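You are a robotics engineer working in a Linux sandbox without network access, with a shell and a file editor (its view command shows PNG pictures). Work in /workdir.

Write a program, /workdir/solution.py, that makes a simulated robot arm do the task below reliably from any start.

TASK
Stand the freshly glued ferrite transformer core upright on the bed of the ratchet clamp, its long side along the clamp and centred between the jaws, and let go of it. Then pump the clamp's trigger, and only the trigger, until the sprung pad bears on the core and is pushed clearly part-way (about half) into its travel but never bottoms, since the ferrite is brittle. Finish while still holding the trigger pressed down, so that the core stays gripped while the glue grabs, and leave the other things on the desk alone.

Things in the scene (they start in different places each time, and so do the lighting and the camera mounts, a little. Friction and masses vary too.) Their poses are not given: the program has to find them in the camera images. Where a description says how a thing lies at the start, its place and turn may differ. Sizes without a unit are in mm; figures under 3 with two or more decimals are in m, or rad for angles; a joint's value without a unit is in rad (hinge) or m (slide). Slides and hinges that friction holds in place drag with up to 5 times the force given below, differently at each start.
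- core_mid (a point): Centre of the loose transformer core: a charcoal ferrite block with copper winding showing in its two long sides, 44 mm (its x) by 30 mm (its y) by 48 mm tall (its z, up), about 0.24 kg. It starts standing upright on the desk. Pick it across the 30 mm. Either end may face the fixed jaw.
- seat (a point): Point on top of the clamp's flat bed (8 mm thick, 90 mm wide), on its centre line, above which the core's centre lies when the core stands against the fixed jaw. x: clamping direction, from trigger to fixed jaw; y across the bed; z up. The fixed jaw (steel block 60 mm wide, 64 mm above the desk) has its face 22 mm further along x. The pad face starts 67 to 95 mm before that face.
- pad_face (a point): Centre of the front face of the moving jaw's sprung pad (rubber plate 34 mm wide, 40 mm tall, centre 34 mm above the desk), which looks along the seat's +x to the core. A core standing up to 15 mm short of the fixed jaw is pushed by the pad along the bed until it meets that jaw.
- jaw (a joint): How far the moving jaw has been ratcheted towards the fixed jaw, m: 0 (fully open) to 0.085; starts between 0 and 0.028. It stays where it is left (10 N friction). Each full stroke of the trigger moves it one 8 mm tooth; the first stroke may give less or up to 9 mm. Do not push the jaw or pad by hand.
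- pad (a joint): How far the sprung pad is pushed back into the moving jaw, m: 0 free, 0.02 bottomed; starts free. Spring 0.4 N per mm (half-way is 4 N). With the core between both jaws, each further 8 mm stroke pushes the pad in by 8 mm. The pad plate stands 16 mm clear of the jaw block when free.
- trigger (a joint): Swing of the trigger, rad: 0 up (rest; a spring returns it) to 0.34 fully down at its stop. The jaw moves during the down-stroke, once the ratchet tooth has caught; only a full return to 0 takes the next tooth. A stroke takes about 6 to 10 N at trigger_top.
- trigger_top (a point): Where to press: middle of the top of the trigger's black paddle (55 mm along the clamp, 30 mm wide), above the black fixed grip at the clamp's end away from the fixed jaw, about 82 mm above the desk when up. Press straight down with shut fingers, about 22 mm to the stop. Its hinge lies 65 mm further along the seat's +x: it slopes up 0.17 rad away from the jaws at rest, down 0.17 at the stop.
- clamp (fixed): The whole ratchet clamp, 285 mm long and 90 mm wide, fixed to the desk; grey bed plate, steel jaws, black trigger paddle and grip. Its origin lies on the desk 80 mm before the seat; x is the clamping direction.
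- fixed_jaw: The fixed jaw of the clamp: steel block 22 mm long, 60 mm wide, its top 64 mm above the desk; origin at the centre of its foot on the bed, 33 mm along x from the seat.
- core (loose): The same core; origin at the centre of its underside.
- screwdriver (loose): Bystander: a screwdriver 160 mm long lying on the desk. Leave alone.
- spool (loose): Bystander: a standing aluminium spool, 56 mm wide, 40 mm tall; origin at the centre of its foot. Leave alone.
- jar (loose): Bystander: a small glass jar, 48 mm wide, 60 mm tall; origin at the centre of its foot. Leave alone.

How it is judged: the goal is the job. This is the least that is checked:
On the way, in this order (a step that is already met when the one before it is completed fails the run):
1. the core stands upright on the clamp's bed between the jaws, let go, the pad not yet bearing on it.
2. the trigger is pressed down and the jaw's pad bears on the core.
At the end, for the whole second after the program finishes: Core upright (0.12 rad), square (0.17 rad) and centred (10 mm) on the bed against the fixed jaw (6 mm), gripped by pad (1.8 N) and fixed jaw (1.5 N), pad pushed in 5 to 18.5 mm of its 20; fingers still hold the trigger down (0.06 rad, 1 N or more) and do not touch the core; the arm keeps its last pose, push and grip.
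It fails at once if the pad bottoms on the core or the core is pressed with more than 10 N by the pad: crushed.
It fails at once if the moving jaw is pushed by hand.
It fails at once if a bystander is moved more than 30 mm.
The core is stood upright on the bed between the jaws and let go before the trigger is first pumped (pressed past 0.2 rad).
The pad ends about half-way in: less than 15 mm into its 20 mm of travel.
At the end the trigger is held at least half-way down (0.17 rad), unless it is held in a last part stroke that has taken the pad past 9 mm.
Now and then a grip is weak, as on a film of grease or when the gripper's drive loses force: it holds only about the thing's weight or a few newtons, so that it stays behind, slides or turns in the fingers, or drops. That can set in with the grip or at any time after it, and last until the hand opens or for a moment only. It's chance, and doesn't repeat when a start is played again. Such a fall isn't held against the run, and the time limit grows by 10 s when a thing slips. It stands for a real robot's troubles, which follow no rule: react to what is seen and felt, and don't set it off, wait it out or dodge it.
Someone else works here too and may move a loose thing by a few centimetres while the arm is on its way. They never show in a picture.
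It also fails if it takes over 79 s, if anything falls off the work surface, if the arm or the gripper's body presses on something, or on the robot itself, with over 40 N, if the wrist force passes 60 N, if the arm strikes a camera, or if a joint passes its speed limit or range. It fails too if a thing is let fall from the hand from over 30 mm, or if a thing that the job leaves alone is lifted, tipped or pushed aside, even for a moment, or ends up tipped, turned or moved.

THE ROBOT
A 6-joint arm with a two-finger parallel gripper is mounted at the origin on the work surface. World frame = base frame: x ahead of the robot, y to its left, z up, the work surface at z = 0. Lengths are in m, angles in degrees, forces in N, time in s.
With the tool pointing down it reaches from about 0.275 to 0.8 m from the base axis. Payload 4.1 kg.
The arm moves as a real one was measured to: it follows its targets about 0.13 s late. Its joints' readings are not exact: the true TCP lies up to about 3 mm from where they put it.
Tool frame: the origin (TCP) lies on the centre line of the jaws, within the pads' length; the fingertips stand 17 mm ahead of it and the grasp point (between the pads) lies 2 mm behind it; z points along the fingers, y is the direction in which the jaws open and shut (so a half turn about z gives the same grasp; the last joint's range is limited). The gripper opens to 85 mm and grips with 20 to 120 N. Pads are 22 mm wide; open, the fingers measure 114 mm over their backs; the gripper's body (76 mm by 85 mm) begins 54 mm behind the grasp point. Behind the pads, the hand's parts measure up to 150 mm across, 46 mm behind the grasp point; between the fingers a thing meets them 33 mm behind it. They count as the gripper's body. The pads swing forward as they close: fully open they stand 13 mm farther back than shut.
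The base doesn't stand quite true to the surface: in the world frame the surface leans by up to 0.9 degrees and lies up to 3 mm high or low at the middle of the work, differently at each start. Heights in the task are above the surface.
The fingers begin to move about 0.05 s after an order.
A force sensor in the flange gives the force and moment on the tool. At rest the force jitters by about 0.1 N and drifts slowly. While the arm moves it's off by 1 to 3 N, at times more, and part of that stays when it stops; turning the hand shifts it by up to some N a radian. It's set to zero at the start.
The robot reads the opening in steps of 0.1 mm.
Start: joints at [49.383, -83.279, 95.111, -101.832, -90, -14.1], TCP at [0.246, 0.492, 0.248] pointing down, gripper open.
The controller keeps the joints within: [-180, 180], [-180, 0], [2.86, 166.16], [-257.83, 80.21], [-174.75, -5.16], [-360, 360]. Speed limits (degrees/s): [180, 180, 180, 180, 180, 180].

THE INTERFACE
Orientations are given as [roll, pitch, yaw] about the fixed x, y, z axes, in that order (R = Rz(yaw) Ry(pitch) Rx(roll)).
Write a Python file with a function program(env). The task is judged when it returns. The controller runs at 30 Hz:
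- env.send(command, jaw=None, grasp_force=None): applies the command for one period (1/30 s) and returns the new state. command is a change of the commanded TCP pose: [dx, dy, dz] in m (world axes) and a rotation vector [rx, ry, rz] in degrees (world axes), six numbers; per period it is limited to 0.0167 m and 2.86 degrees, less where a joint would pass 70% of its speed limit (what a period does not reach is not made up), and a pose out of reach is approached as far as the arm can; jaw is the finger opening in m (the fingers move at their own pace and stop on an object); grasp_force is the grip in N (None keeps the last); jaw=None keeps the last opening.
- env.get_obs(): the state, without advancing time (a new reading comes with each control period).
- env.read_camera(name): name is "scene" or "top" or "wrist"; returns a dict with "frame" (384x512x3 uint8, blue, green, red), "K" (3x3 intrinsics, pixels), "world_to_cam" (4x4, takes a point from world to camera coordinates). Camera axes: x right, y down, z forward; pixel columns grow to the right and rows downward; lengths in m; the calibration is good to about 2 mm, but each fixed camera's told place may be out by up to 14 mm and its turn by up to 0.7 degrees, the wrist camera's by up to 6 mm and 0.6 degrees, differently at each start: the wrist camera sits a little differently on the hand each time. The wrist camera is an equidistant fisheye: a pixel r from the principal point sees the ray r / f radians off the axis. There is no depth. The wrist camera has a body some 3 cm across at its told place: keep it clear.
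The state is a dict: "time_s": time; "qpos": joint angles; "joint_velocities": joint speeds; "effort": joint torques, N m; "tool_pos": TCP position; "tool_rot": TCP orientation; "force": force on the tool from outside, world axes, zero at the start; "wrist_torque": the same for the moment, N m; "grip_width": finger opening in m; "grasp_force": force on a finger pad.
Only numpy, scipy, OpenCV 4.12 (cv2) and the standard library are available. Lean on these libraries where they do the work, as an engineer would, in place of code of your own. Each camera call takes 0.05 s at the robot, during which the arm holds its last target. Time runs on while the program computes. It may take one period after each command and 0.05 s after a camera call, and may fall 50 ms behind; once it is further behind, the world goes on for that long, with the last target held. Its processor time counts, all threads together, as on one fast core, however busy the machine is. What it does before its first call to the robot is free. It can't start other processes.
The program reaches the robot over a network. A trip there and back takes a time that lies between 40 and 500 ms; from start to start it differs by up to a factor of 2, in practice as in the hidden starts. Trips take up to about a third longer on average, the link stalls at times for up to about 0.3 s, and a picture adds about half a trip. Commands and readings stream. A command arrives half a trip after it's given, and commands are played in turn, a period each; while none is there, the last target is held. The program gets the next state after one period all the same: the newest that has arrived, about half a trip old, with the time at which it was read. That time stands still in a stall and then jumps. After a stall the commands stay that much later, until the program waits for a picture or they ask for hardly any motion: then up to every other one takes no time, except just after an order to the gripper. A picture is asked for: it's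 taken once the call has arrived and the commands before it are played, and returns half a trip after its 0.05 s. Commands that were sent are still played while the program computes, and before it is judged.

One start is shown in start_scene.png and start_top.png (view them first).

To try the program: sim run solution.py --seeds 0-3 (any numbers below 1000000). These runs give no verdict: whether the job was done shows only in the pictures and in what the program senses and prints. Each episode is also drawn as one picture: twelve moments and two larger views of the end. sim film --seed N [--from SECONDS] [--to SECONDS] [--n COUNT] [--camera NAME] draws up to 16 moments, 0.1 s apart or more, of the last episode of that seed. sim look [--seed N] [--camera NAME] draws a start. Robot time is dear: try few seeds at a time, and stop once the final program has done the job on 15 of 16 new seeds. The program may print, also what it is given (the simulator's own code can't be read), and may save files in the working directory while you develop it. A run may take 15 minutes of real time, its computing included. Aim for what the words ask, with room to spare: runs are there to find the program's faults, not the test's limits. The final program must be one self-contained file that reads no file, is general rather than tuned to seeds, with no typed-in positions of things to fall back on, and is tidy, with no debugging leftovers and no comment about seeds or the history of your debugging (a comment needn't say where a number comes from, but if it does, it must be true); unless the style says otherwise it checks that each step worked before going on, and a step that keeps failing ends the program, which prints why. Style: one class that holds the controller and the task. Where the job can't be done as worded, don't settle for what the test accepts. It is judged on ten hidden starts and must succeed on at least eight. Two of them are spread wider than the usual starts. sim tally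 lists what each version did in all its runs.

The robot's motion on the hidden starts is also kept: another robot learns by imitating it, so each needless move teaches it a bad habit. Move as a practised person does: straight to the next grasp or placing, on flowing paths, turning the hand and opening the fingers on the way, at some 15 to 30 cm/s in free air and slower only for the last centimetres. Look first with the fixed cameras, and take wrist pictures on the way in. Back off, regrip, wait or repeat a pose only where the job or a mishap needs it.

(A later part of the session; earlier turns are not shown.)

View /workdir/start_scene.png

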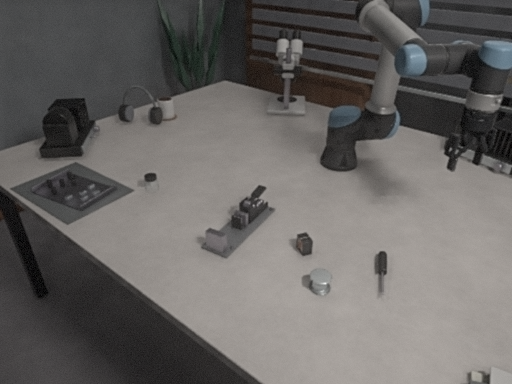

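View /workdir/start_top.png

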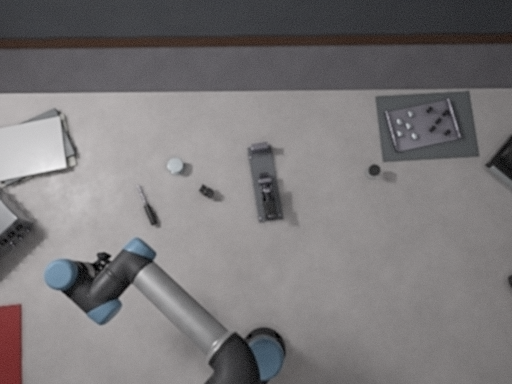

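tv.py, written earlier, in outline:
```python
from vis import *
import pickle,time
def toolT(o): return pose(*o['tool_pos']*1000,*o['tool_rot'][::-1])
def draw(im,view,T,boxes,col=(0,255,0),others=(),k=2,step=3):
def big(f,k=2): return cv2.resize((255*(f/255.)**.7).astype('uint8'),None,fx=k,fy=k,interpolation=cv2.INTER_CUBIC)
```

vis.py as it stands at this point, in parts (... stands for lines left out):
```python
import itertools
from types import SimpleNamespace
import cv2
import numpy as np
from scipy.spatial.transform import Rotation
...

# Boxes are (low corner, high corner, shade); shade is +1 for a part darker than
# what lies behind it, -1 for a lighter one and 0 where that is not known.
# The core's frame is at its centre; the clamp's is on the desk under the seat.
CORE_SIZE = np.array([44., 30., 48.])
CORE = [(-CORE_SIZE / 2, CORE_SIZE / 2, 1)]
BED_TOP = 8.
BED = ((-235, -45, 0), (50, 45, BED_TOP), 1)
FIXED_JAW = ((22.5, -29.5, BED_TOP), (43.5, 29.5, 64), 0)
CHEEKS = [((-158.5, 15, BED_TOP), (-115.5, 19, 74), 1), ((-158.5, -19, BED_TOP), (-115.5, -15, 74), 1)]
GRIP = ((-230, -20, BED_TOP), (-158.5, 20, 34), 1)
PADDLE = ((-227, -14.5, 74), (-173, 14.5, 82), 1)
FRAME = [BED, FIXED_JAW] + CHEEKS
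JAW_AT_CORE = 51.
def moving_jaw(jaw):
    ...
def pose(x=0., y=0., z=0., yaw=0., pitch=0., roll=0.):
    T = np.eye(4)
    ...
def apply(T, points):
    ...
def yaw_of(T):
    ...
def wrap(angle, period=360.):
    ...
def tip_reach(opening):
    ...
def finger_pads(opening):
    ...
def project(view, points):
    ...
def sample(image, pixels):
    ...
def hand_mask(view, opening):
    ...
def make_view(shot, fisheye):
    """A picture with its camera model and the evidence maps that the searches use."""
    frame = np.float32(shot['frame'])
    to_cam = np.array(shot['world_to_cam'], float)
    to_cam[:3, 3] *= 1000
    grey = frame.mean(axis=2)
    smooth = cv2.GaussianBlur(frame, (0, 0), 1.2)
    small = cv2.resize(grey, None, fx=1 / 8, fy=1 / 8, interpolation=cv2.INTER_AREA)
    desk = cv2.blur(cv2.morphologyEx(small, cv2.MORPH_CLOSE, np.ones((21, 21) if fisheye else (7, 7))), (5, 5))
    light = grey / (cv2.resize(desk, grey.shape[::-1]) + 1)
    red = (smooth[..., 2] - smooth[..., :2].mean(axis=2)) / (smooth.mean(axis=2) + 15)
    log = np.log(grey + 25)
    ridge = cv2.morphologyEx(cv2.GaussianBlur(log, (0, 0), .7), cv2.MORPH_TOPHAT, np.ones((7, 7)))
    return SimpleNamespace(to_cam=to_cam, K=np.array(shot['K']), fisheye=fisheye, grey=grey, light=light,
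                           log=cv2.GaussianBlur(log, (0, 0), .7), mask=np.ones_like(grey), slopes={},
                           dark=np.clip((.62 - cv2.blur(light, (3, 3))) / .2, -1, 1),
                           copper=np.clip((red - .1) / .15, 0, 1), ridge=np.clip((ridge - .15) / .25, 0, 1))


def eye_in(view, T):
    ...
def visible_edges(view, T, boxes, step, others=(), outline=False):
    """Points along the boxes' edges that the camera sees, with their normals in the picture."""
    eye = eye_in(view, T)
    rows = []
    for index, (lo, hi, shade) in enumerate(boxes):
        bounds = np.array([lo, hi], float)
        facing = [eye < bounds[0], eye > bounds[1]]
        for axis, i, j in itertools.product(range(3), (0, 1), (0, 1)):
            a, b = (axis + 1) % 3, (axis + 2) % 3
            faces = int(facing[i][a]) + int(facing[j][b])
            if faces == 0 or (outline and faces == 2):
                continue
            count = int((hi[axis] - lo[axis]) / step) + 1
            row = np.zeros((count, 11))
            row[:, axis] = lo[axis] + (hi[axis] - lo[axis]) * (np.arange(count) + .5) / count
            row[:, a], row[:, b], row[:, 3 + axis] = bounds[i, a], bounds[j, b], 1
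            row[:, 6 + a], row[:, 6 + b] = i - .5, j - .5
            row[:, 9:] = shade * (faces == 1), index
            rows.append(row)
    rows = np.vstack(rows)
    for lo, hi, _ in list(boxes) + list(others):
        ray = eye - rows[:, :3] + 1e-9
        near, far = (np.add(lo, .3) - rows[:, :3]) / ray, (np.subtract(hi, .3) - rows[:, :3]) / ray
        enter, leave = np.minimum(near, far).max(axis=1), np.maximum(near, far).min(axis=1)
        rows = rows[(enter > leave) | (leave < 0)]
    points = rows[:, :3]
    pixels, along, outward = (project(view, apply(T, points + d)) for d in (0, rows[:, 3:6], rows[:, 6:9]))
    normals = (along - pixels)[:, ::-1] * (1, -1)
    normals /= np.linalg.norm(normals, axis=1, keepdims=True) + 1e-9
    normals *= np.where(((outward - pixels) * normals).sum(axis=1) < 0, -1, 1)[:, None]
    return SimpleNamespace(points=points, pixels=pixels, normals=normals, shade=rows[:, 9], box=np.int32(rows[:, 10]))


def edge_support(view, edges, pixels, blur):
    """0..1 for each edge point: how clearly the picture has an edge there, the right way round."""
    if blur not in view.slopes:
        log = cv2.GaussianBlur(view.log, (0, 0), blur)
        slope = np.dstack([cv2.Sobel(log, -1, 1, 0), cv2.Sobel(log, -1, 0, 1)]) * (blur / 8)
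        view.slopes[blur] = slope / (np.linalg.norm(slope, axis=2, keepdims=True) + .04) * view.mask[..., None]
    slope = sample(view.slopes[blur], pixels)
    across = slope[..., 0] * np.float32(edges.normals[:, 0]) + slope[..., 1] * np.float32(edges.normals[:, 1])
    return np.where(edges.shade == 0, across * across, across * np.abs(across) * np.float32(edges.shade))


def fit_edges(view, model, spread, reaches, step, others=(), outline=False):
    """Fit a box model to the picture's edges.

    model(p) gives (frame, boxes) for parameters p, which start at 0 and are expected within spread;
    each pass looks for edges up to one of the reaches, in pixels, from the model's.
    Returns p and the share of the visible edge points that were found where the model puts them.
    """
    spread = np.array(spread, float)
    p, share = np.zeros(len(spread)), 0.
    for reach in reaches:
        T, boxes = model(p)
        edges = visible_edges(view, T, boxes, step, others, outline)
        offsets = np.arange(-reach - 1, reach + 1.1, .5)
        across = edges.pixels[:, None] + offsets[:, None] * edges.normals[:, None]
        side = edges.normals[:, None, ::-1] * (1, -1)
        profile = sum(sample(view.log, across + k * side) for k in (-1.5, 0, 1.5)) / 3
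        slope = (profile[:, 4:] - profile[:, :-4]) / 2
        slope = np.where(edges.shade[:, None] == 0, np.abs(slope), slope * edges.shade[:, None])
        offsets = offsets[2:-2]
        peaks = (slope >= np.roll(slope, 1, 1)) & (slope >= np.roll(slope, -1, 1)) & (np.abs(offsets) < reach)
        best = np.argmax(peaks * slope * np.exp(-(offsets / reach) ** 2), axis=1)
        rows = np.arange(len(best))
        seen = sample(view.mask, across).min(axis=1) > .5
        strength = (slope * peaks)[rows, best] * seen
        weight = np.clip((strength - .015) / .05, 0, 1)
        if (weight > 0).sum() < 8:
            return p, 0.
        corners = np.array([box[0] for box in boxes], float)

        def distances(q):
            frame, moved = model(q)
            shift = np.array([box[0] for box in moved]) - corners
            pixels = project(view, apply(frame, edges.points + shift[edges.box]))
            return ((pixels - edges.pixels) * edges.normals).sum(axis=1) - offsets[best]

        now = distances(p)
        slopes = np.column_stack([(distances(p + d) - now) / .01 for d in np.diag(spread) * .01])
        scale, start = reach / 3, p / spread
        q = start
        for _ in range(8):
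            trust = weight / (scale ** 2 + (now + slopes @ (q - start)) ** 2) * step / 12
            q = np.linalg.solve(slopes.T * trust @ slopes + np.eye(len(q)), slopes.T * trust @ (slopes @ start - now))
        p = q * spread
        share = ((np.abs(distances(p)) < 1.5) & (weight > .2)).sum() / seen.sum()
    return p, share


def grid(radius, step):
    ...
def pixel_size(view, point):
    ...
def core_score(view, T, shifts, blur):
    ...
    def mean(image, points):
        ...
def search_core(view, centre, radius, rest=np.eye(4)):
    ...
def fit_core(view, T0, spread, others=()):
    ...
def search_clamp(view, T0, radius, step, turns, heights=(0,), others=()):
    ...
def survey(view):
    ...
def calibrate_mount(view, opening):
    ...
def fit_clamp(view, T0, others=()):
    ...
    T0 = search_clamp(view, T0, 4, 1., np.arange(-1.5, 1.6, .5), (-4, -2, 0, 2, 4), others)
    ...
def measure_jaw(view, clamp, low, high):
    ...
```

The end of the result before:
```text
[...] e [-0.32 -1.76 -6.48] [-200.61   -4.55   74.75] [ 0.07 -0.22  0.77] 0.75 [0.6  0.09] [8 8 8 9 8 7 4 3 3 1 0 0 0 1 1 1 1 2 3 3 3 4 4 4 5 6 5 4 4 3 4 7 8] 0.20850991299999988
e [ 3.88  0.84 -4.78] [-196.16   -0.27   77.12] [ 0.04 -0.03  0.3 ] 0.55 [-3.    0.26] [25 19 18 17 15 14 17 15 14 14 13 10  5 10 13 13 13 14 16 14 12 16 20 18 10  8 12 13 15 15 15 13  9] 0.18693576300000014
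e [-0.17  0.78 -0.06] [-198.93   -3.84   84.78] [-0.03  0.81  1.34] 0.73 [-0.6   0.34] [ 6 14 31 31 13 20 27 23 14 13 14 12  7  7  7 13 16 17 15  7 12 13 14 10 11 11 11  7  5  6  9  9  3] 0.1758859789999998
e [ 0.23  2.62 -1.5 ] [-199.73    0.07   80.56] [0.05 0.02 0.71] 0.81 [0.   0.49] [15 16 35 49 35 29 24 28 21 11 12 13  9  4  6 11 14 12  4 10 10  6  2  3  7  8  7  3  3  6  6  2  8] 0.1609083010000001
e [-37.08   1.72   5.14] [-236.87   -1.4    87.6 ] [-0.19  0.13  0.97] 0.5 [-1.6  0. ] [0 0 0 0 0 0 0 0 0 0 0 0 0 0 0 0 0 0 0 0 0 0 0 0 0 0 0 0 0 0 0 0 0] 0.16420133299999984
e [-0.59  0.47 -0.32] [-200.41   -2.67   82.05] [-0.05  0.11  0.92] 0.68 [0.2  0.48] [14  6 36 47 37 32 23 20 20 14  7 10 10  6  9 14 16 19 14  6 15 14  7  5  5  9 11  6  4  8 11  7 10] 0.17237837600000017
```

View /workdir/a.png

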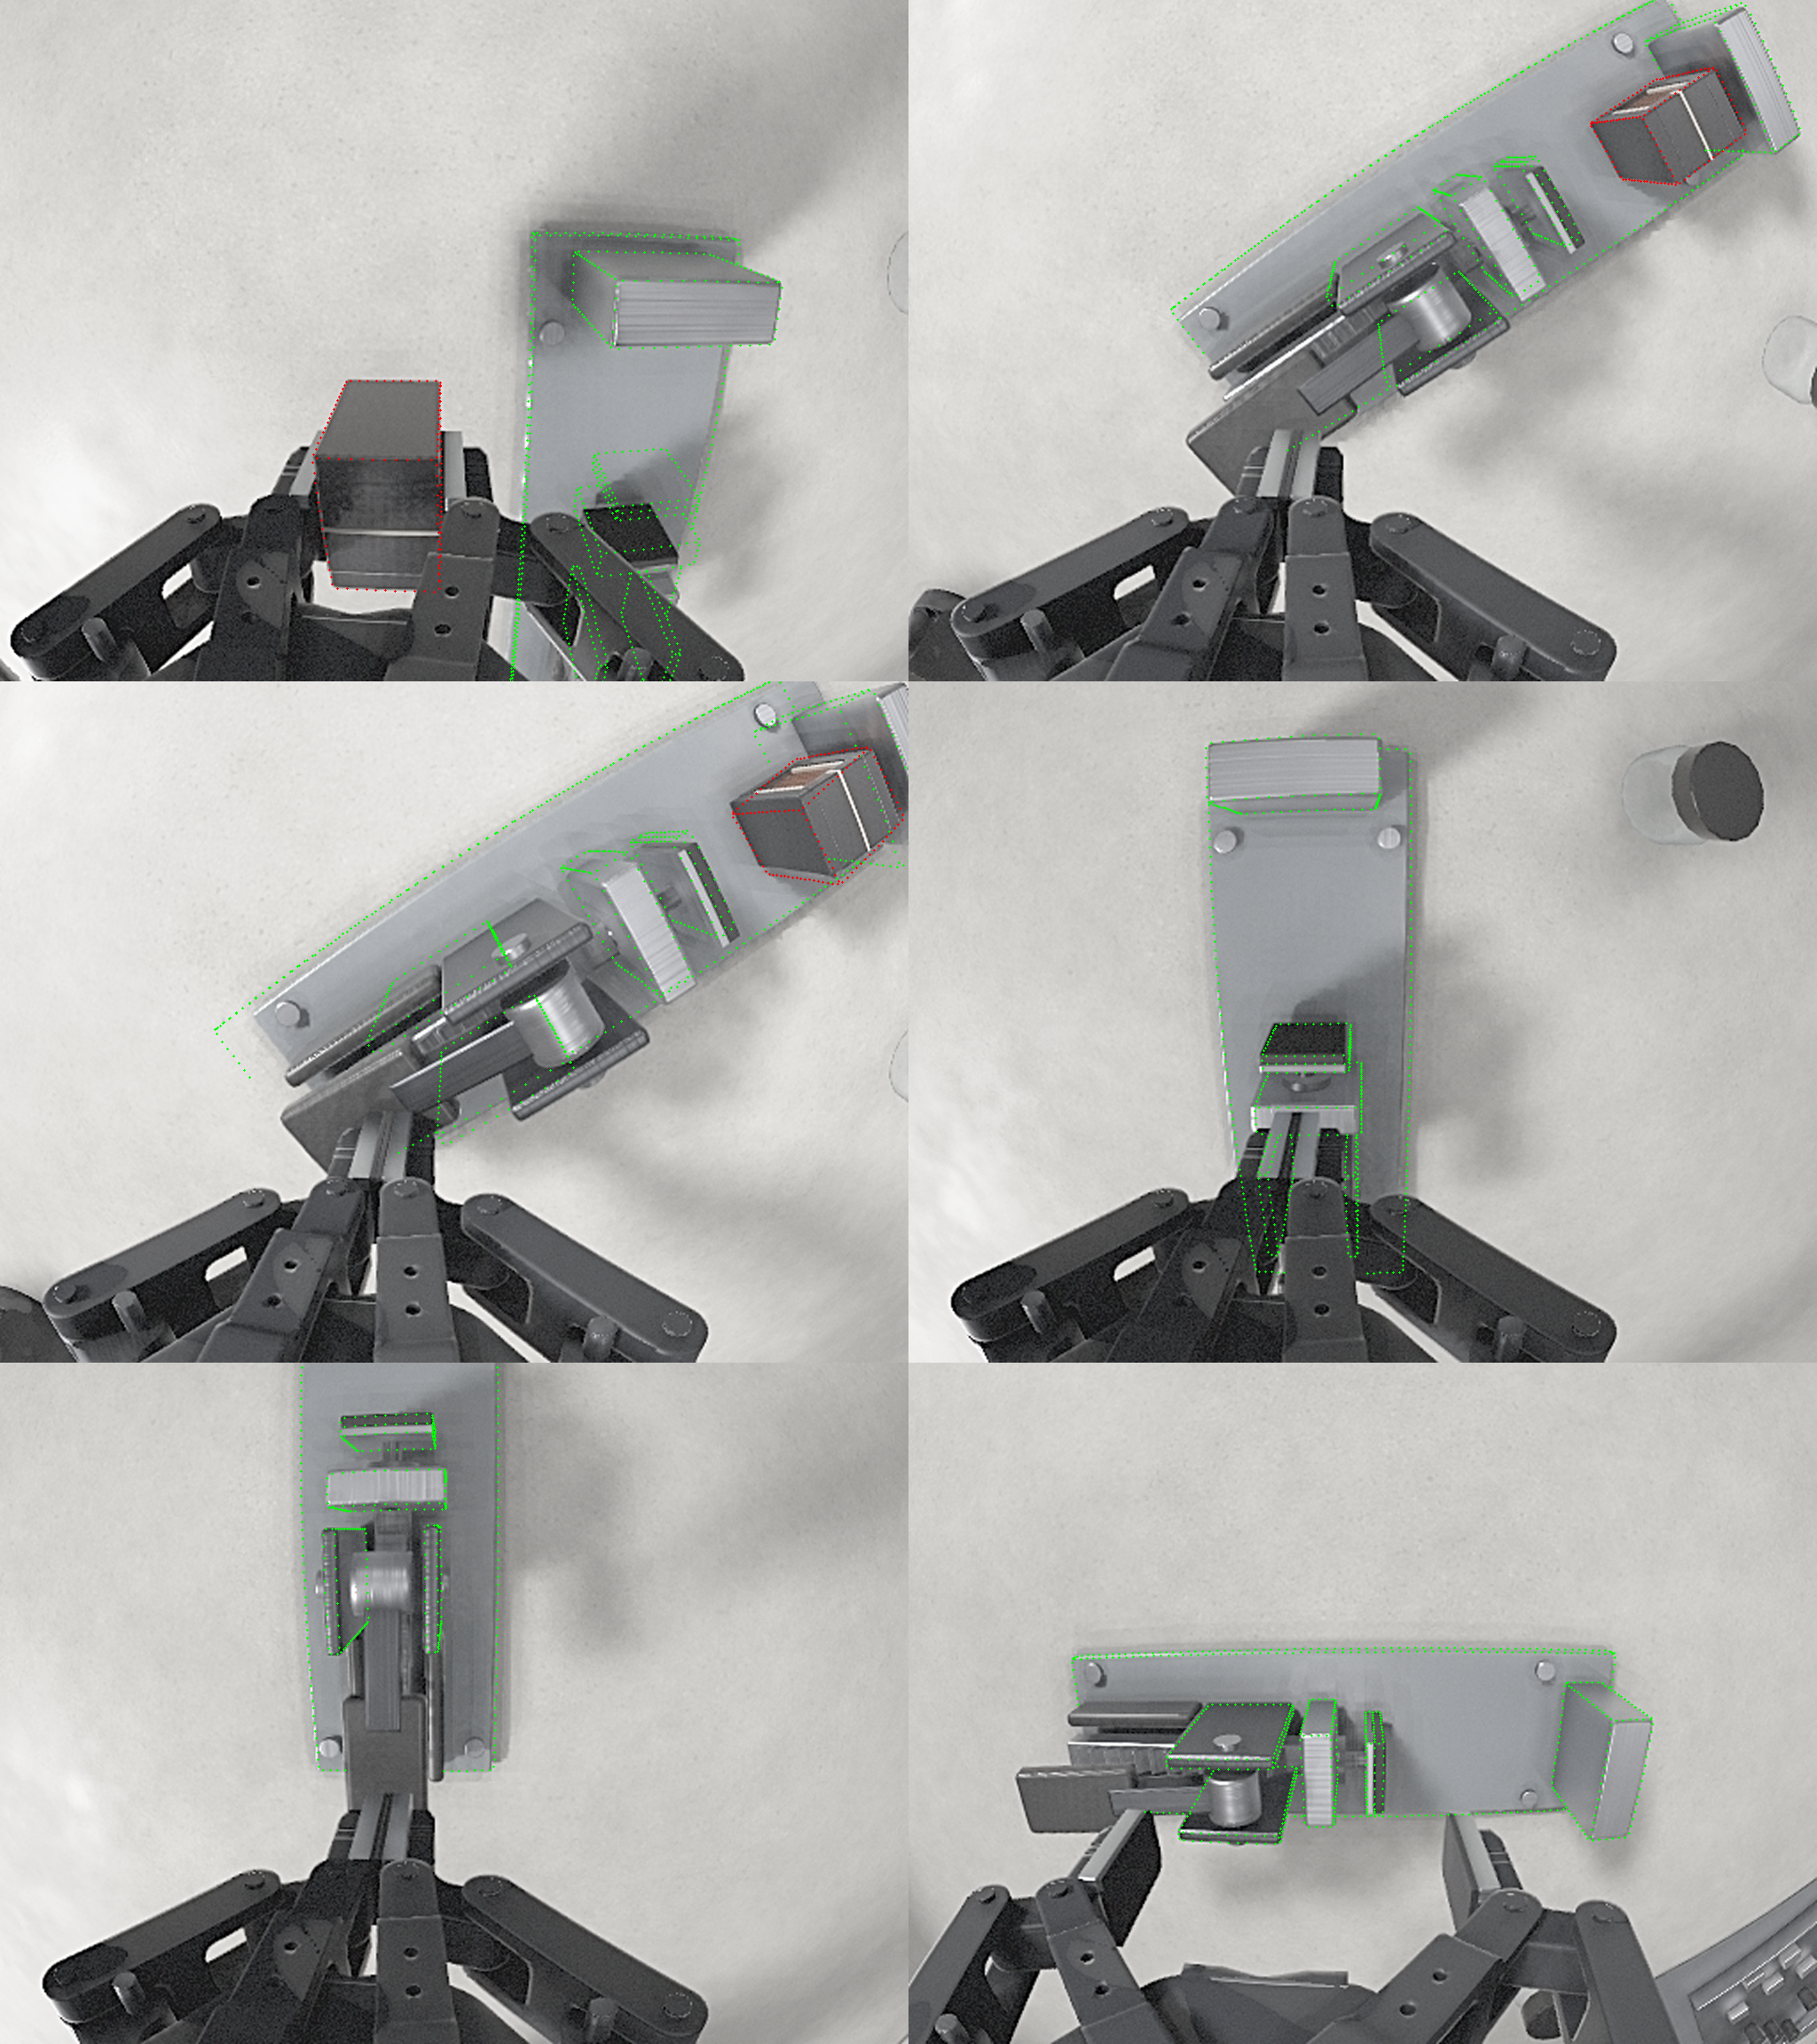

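```bash
cd /workdir; cat > z.py <<'E'
from tv import *
log,shots,C=pickle.load(open('data/x1.pkl','rb'))
f=shots[4]['frame'][:280,130:];a=cv2.resize(f,None,fx=4,fy=4,interpolation=cv2.INTER_CUBIC)
v=make_view(shots[4],True);g=np.hypot(cv2.Sobel(v.log,-1,1,0),cv2.Sobel(v.log,-1,0,1))/8
b=cv2.resize(np.uint8(np.clip(g[:280,130:]*2500,0,255)),None,fx=3,fy=3)
F=np.float32(cv2.GaussianBlur(f,(0,0),1));c=cv2.resize(np.uint8(np.clip(128+(F[...,0]-F[...,2])/F.mean(2)*900,0,255)),None,fx=3,fy=3)
cv2.imwrite('a.png',a);cv2.imwrite('b.png',np.hstack([b,c]))
E
python3 z.py
```

View /workdir/a.png

View /workdir/b.png

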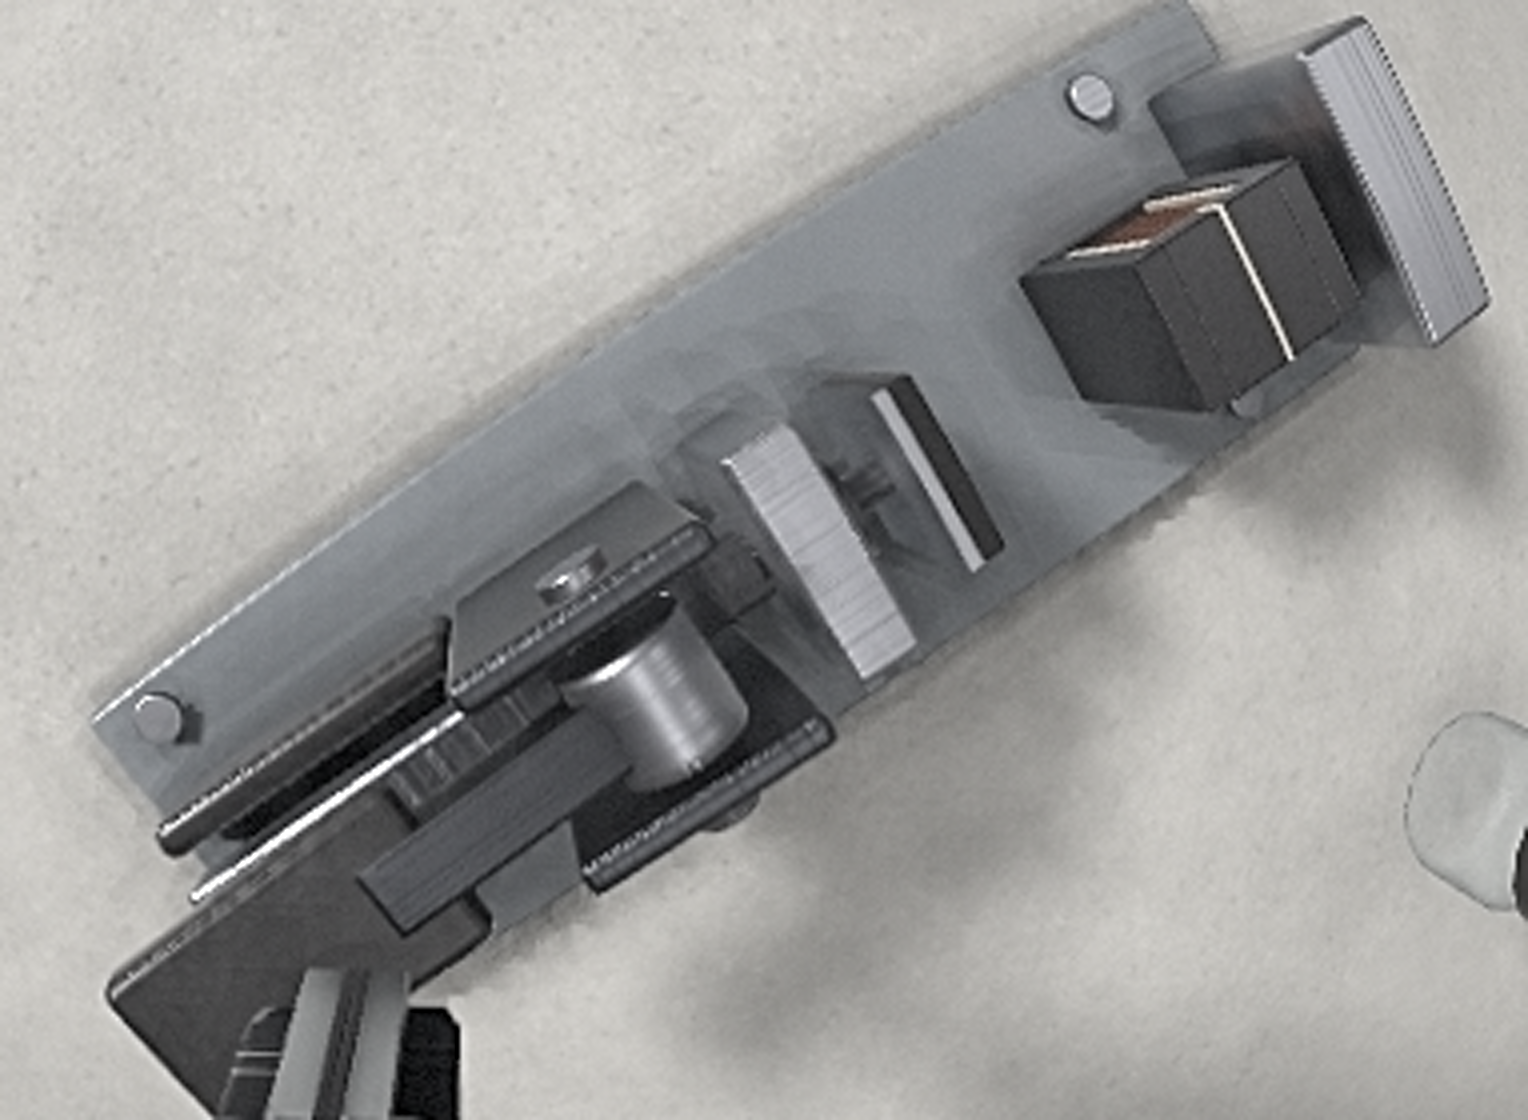

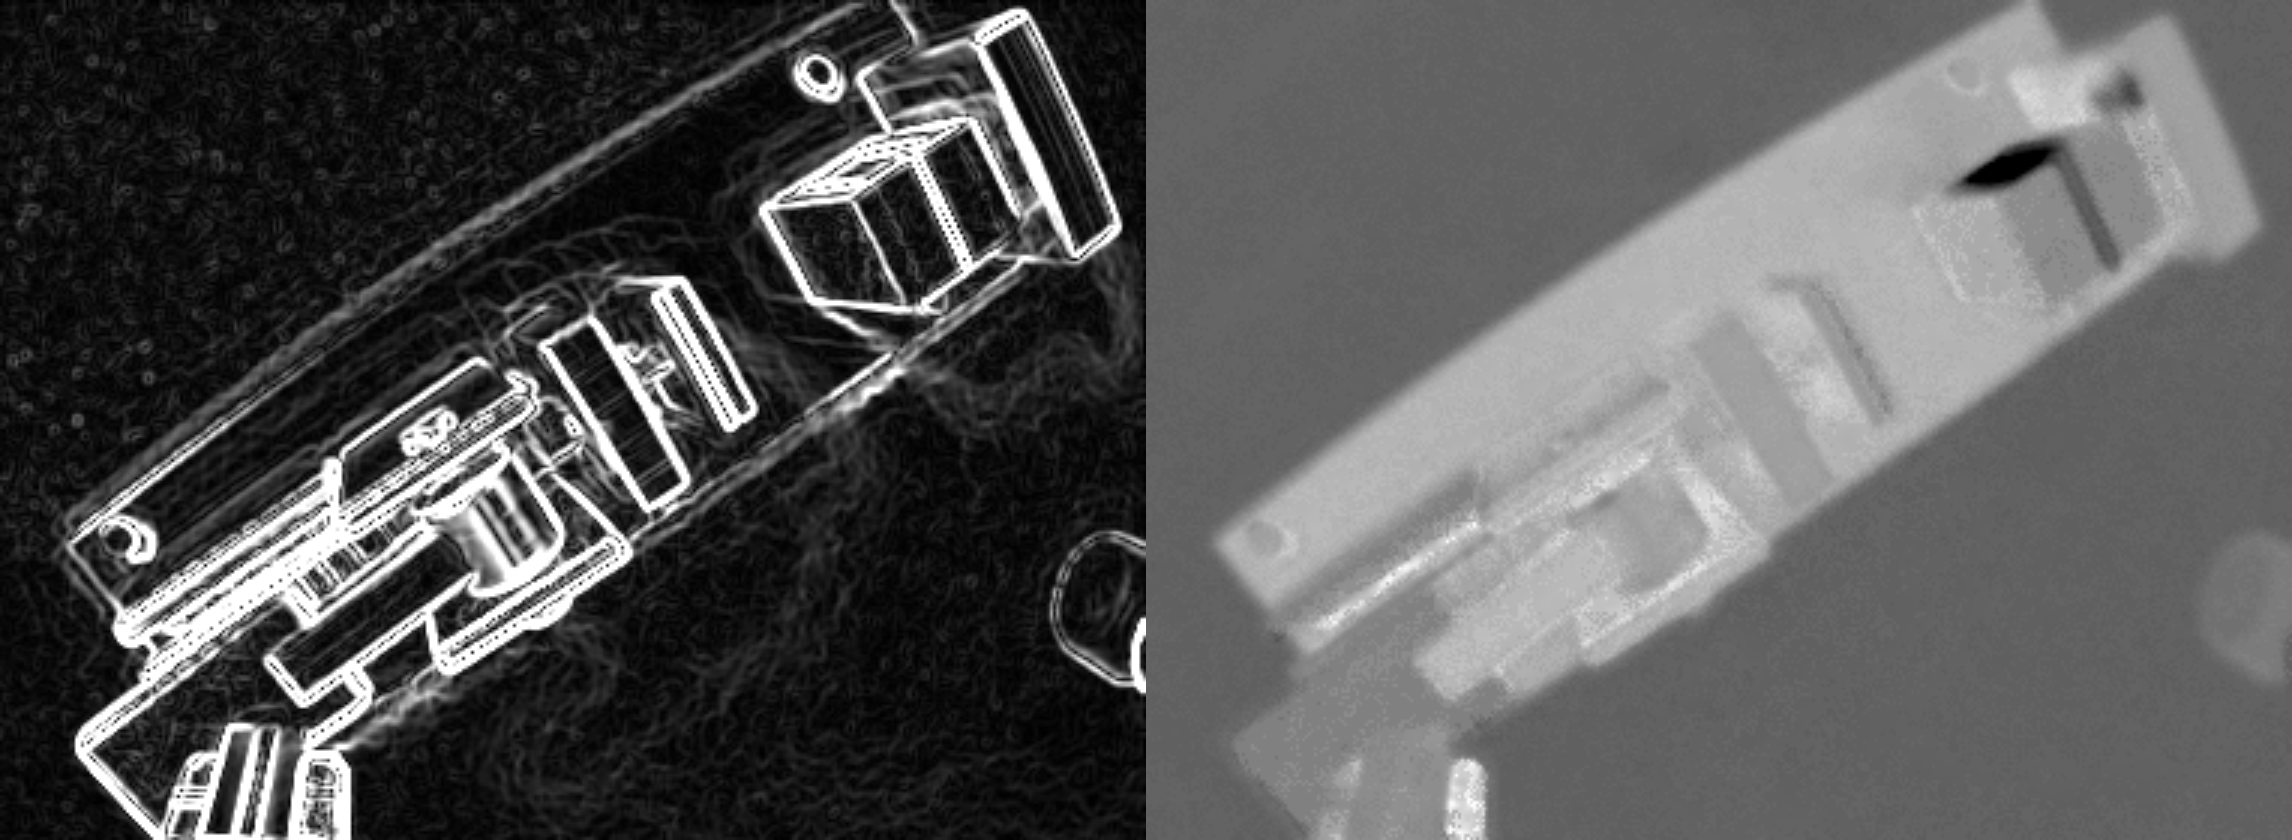

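```bash
cd /workdir; cat > z.py <<'E'
from tv import *
g=pickle.load(open('data/g0_90270.pkl','rb'))
ims=[]
for s in range(24):
    t=dict(g['top'],frame=cv2.imread(f'pics/look_{s+1 if s<8 else s+27}.png'));v=make_view(t,False);C,m,_=survey(v)
    F=np.log(cv2.GaussianBlur(np.float32(t['frame']),(0,0),1)+5);F-=F.mean(2,keepdims=True)
    P=grid(20,5)+(-20,0,8);a=sample(F,project(v,apply(C,P))).mean(0);b=sample(F,project(v,apply(C,P+(0,90,0)))).mean(0);print(s,(a-b)*100,b*100,round(yaw_of(C),1))
    f=cv2.imread(f'pics/look_{11+s}.png');F=np.log(cv2.GaussianBlur(np.float32(f),(0,0),1)+5);F-=F.mean(2,keepdims=True)
    ims.append(cv2.resize(np.uint8(np.clip(np.linalg.norm(F-np.median(F[::8,::8].reshape(-1,3),0),axis=2)*2000,0,255))[200:,330:],None,fx=1.5,fy=1.5))
mont(ims,6,'a.png')
E
python3 z.py
```

View /workdir/a.png

```text
0 [ 4.93 -0.4  -4.53] [-0.7   0.71 -0.01] -22.5
1 [ 4.12 -0.63 -3.49] [ 0.65 -0.14 -0.51] 20.5
2 [ 2.96  1.23 -4.19] [ 0.38 -0.29 -0.08] -18.5
3 [ 4.16 -0.85 -3.31] [-1.05  0.67  0.38] 3.0
4 [ 3.99  1.01 -5.  ] [ 0.64 -1.33  0.69] -17.0
5 [ 4.9  -1.92 -2.98] [-0.42  0.27  0.15] -9.5
6 [ 2.55 -0.11 -2.44] [ 0.14  0.01 -0.14] -4.0
7 [ 4.07 -0.33 -3.75] [-0.29  0.07  0.22] -17.5
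8 [ 5.19 -1.63 -3.56] [-2.33  1.03  1.3 ] 12.5
9 [ 6.82 -2.   -4.83] [-1.96  1.46  0.5 ] 11.0
10 [ 4.57 -0.25 -4.32] [-1.46  0.52  0.94] -14.0
11 [ 5.4   0.29 -5.69] [-1.58  0.87  0.7 ] -20.5
12 [ 3.64 -2.09 -1.55] [ 0.12  0.86 -0.97] -16.0
13 [ 2.51  0.74 -3.24] [ 0.53 -0.01 -0.52] -10.0
14 [ 2.41  0.89 -3.3 ] [ 0.63 -0.36 -0.27] 16.5
15 [ 2.66  1.13 -3.79] [ 0.73  0.12 -0.85] -19.5
16 [ 4.15 -1.29 -2.86] [-0.48  0.65 -0.17] -11.5
17 [ 2.92  1.07 -3.99] [ 0.71 -0.55 -0.16] -7.0
18 [ 7.05 -0.42 -6.63] [-2.26  0.07  2.19] -18.0
19 [ 3.13  2.55 -5.68] [-0.48 -1.53  2.  ] -19.5
20 [ 7.17 -2.42 -4.75] [-2.82  1.37  1.44] 1.0
21 [ 4.69 -1.33 -3.35] [-2.5   0.76  1.74] -20.0
22 [ 5.81  0.31 -6.12] [-1.55  0.97  0.58] 7.5
23 [ 5.65 -0.68 -4.98] [-1.11  0.25  0.86] -17.5
```

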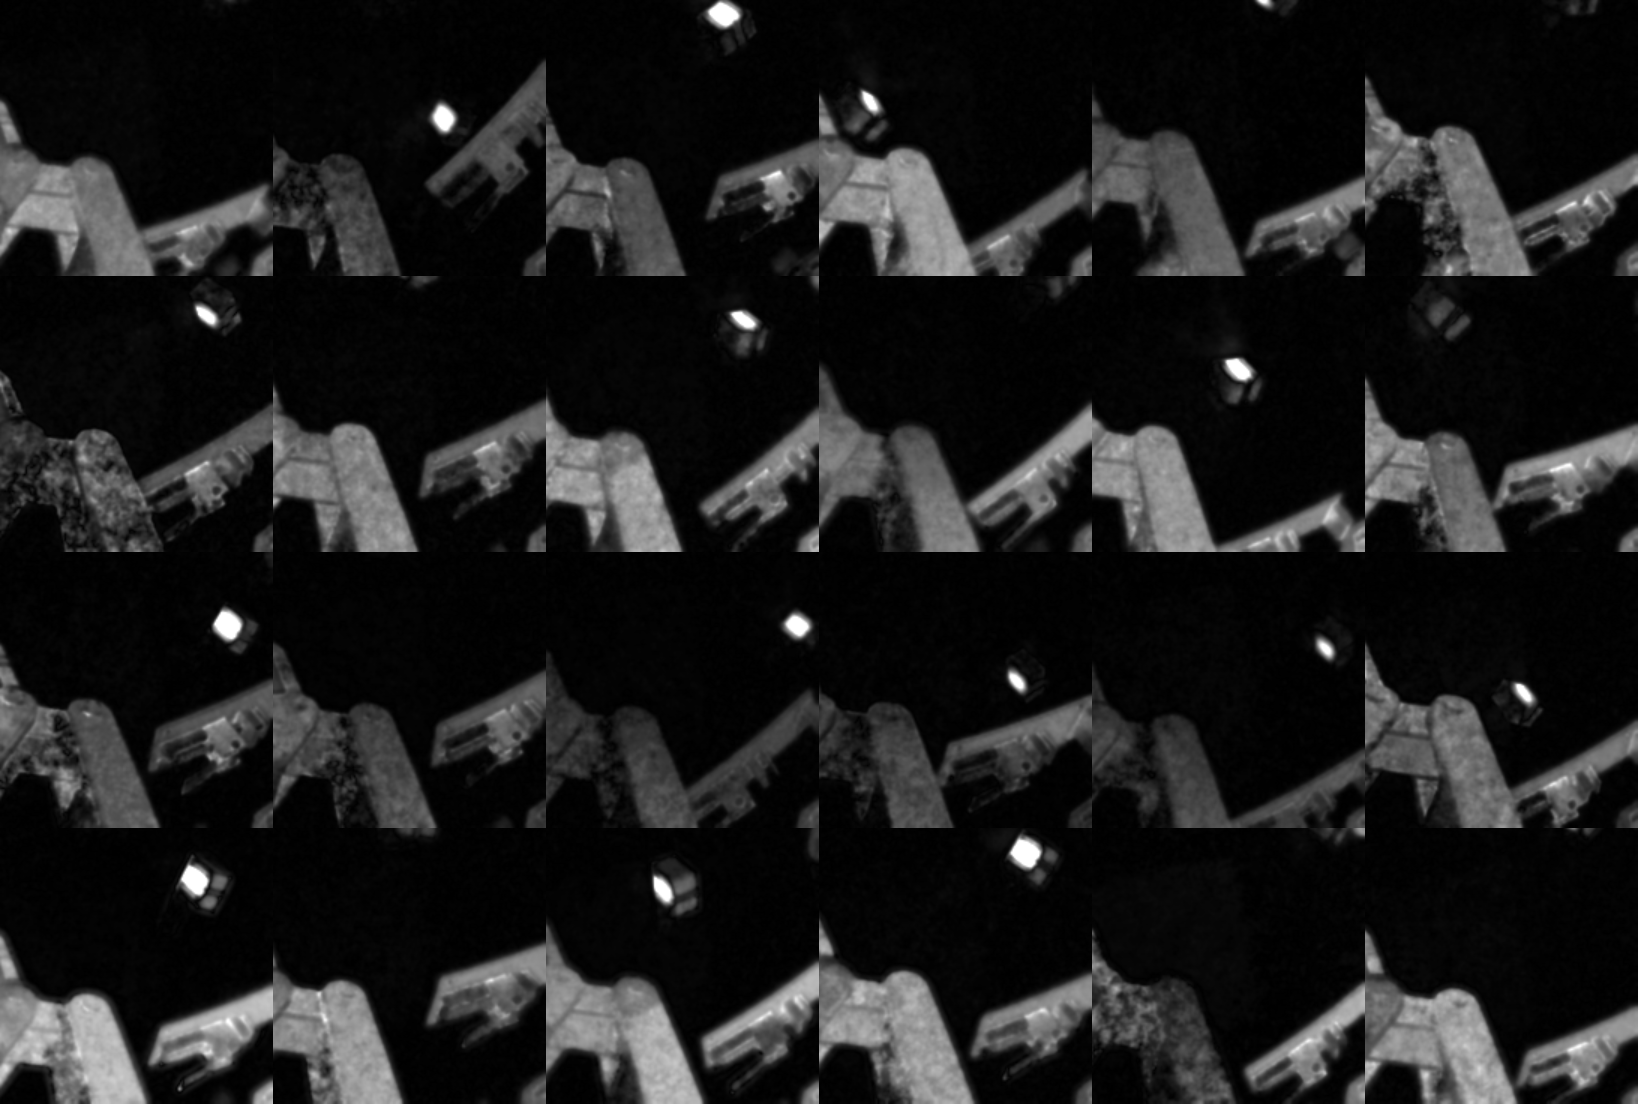

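```bash
cd /workdir; python3 - <<'E'
s=open('vis.py').read()
s=s.replace("BED = ((-235, -45, 0), (50, 45, BED_TOP), 1)","BLUISH = 2\nBED = ((-235, -45, 0), (50, 45, BED_TOP), BLUISH)")
s=s.replace("""log=cv2.GaussianBlur(log, (0, 0), .7), mask""","""cues=np.dstack([cv2.GaussianBlur(log, (0, 0), .7), warmth]), mask""")
s=s.replace("""    ridge = cv2.morph""","""    warmth = 10 * np.log((smooth[..., 2] + 10) / (smooth[..., 0] + 10))
    ridge = cv2.morph""")
s=s.replace("(outline and faces == 2)","(faces == 2 and (outline or shade == BLUISH))")
s=s.replace("shade=rows[:, 9], box","shade=np.sign(rows[:, 9]),\n                           cue=np.int32(rows[:, 9] == BLUISH), box")
a=s.index("    if blur not in view.slopes");b=s.index("    across = slope[..., 0]")
s=s[:a]+"""    if blur not in view.slopes:
        cues = cv2.GaussianBlur(view.cues, (0, 0), blur)
        dx, dy = cv2.Sobel(cues, -1, 1, 0, scale=blur / 8), cv2.Sobel(cues, -1, 0, 1, scale=blur / 8)
        scale = view.mask[..., None] / (cv2.magnitude(dx, dy) + .04)
        view.slopes[blur] = np.dstack([dx * scale, dy * scale])
    slope = sample(view.slopes[blur], pixels)
    slope = np.where(edges.cue[:, None], slope[..., 1::2], slope[..., ::2])
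"""+s[b:]
s=s.replace("""sample(view.log, across + k * side) for k in (-1.5, 0, 1.5)) / 3
""","""sample(view.cues, across + k * side) for k in (-1.5, 0, 1.5)) / 3
        profile = np.where(edges.cue[:, None], profile[..., 1], profile[..., 0])
""")
open('vis.py','w').write(s)
E
OMP_NUM_THREADS=1 python3 tj.py
```

View /workdir/a.png

```text
[561.01 308.89  24.79] 0.959349593495935
standoff [-0.65 -0.69 -4.  ] [-200.71   -0.93   77.84] [ 0.3  -0.05 -0.05] 0.86 [28.4   0.07] [1 2 3 3 4 5 5 3 3 3 2 1 1 1 1 1 1 1 1 1 1 2 2 2 3 3 3 3 3 3 5 6 6] 0.18171281999999989
 hand [-2.59 -0.05  6.88] [  0.12   0.04 -21.94] 1.0
above [-1.61  1.14 -3.55] [-201.36   -0.89   79.05] [0.19 0.17 0.51] 0.71 [-2.2   0.43] [40 41 33 31 30 29 27 22 17 17 15 14 15 15 13 15 14 13  8  9 13 13 12 14 17 17 13 14 18 20 13  7 12] 0.16248473399999996
 core [-6.3  -2.97 31.66] -179.5701842222958 0.91921675 0.7515923566878981
trigger [-0.52  1.98 -2.24] [-200.16   -0.39   80.61] [0.43 0.25 0.5 ] 0.76 [0.4  0.52] [13  7 31 49 44 31 26 28 22 12 11 12 10  5  5 10 15 17  8  8 11  9  3  3  7  9  6  0 -1  3  9  9 20] 0.11432566100000008
 core [-4.86 -0.66 32.77] 6.581165308812533 0.8375002 0.7643312101910829
down [-0.47  1.9  -2.68] [-199.94   -0.51   80.56] [0.47 0.36 0.5 ] 0.79 [3.8  0.47] [11  5  2 10 12 20 38 46 29 20 26 23 13  7 12 11  4  3  6 14 19 11  5  8  5  1  8 18 19  9  9 11 12] 0.160175701
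 core [-4.26 -3.04 32.12] -179.69077534637958 1.0593635 0.8089171974522293
up [-0.49  1.96 -2.38] [-200.14   -0.51   80.45] [0.49 0.24 0.51] 0.81 [3.8 0.5] [10  2  4 11  9 22 43 49 30 25 29 23 14  9 12 11  5  3  6 13 18 11  6 11  8  0 -1  2  8 13 13 12 12] 0.13498191000000004
 core [-4.54 -2.91 32.04] -179.54057792780975 1.0132939 0.821656050955414
down [-0.4   1.85 -2.79] [-199.91   -0.57   80.38] [0.49 0.34 0.49] 0.83 [12.    0.47] [ 5 12 13 13 11  6  5  8 12  7  0  8 12 15 35 47 30 21 25 24 14  7 11  7  0  1  9 21 27 16 11 18 14] 0.12744852600000023
 core [-4.13 -3.03 32.12] -179.77424675319392 1.0777369 0.8152866242038217
e [-0.47 -0.22 -4.34] [-200.2    -1.29   78.3 ] [0.26 0.19 0.2 ] 0.9 [2.4  0.09] [4 7 7 8 8 8 8 6 4 3 3 1 0 0 0 1 1 1 1 2 3 3 4 4 4 5 7 6 4 4 4 3 5] 0.17231963699999975
e [-1.29  1.02 -3.91] [-201.43   -0.23   77.73] [ 0.21 -0.1   0.27] 0.68 [-3.    0.51] [50 44 33 31 30 29 23 18 16 16 13 13 16 15 14 14 12 10  5 11 13 12 12 15 16 14 13 16 20 17  8  8 12] 0.2068787620000001
e [ 1.49  1.77 -3.15] [-198.99    0.47   77.67] [ 0.08 -0.34  0.34] 0.85 [-3.    0.37] [37 24 21 26 27 20 14 15 15 12  8  9  9 15 18 19 10  6 14 12 11 11 13 11 10  6  6 10 10  4 10 11  8] 0.16486487400000005
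e [ 0.42  2.44 -0.96] [-199.71    0.44   80.7 ] [ 0.25 -0.1   0.47] 0.82 [0.   0.49] [14 20 37 49 33 27 26 27 20 10 13 13  8  4  6 11 14 12  3 10 10  5  2  3  7  8  6  3  3  7  5  4  9] 0.12433939399999971
e [ 1.06  1.85 -0.99] [-199.14    1.49   80.54] [ 0.21 -0.14  0.01] 0.87 [-3.  0.] [0 0 0 0 0 0 0 0 0 0 0 0 0 0 0 0 0 0 0 0 0 0 0 0 0 0 0 0 0 0 0 0 0] 0.12552597600000004
e [-0.34  0.02 -1.  ] [-199.82   -2.11   82.21] [0.19 0.35 0.53] 0.74 [-0.2   0.48] [13 26 43 47 30 28 20 20 18  9  9 11  9  7 12 15 19 17 11 14 15 12  6  5  7 11  9  4  5 10 10  3 12] 0.1259933160000002
```

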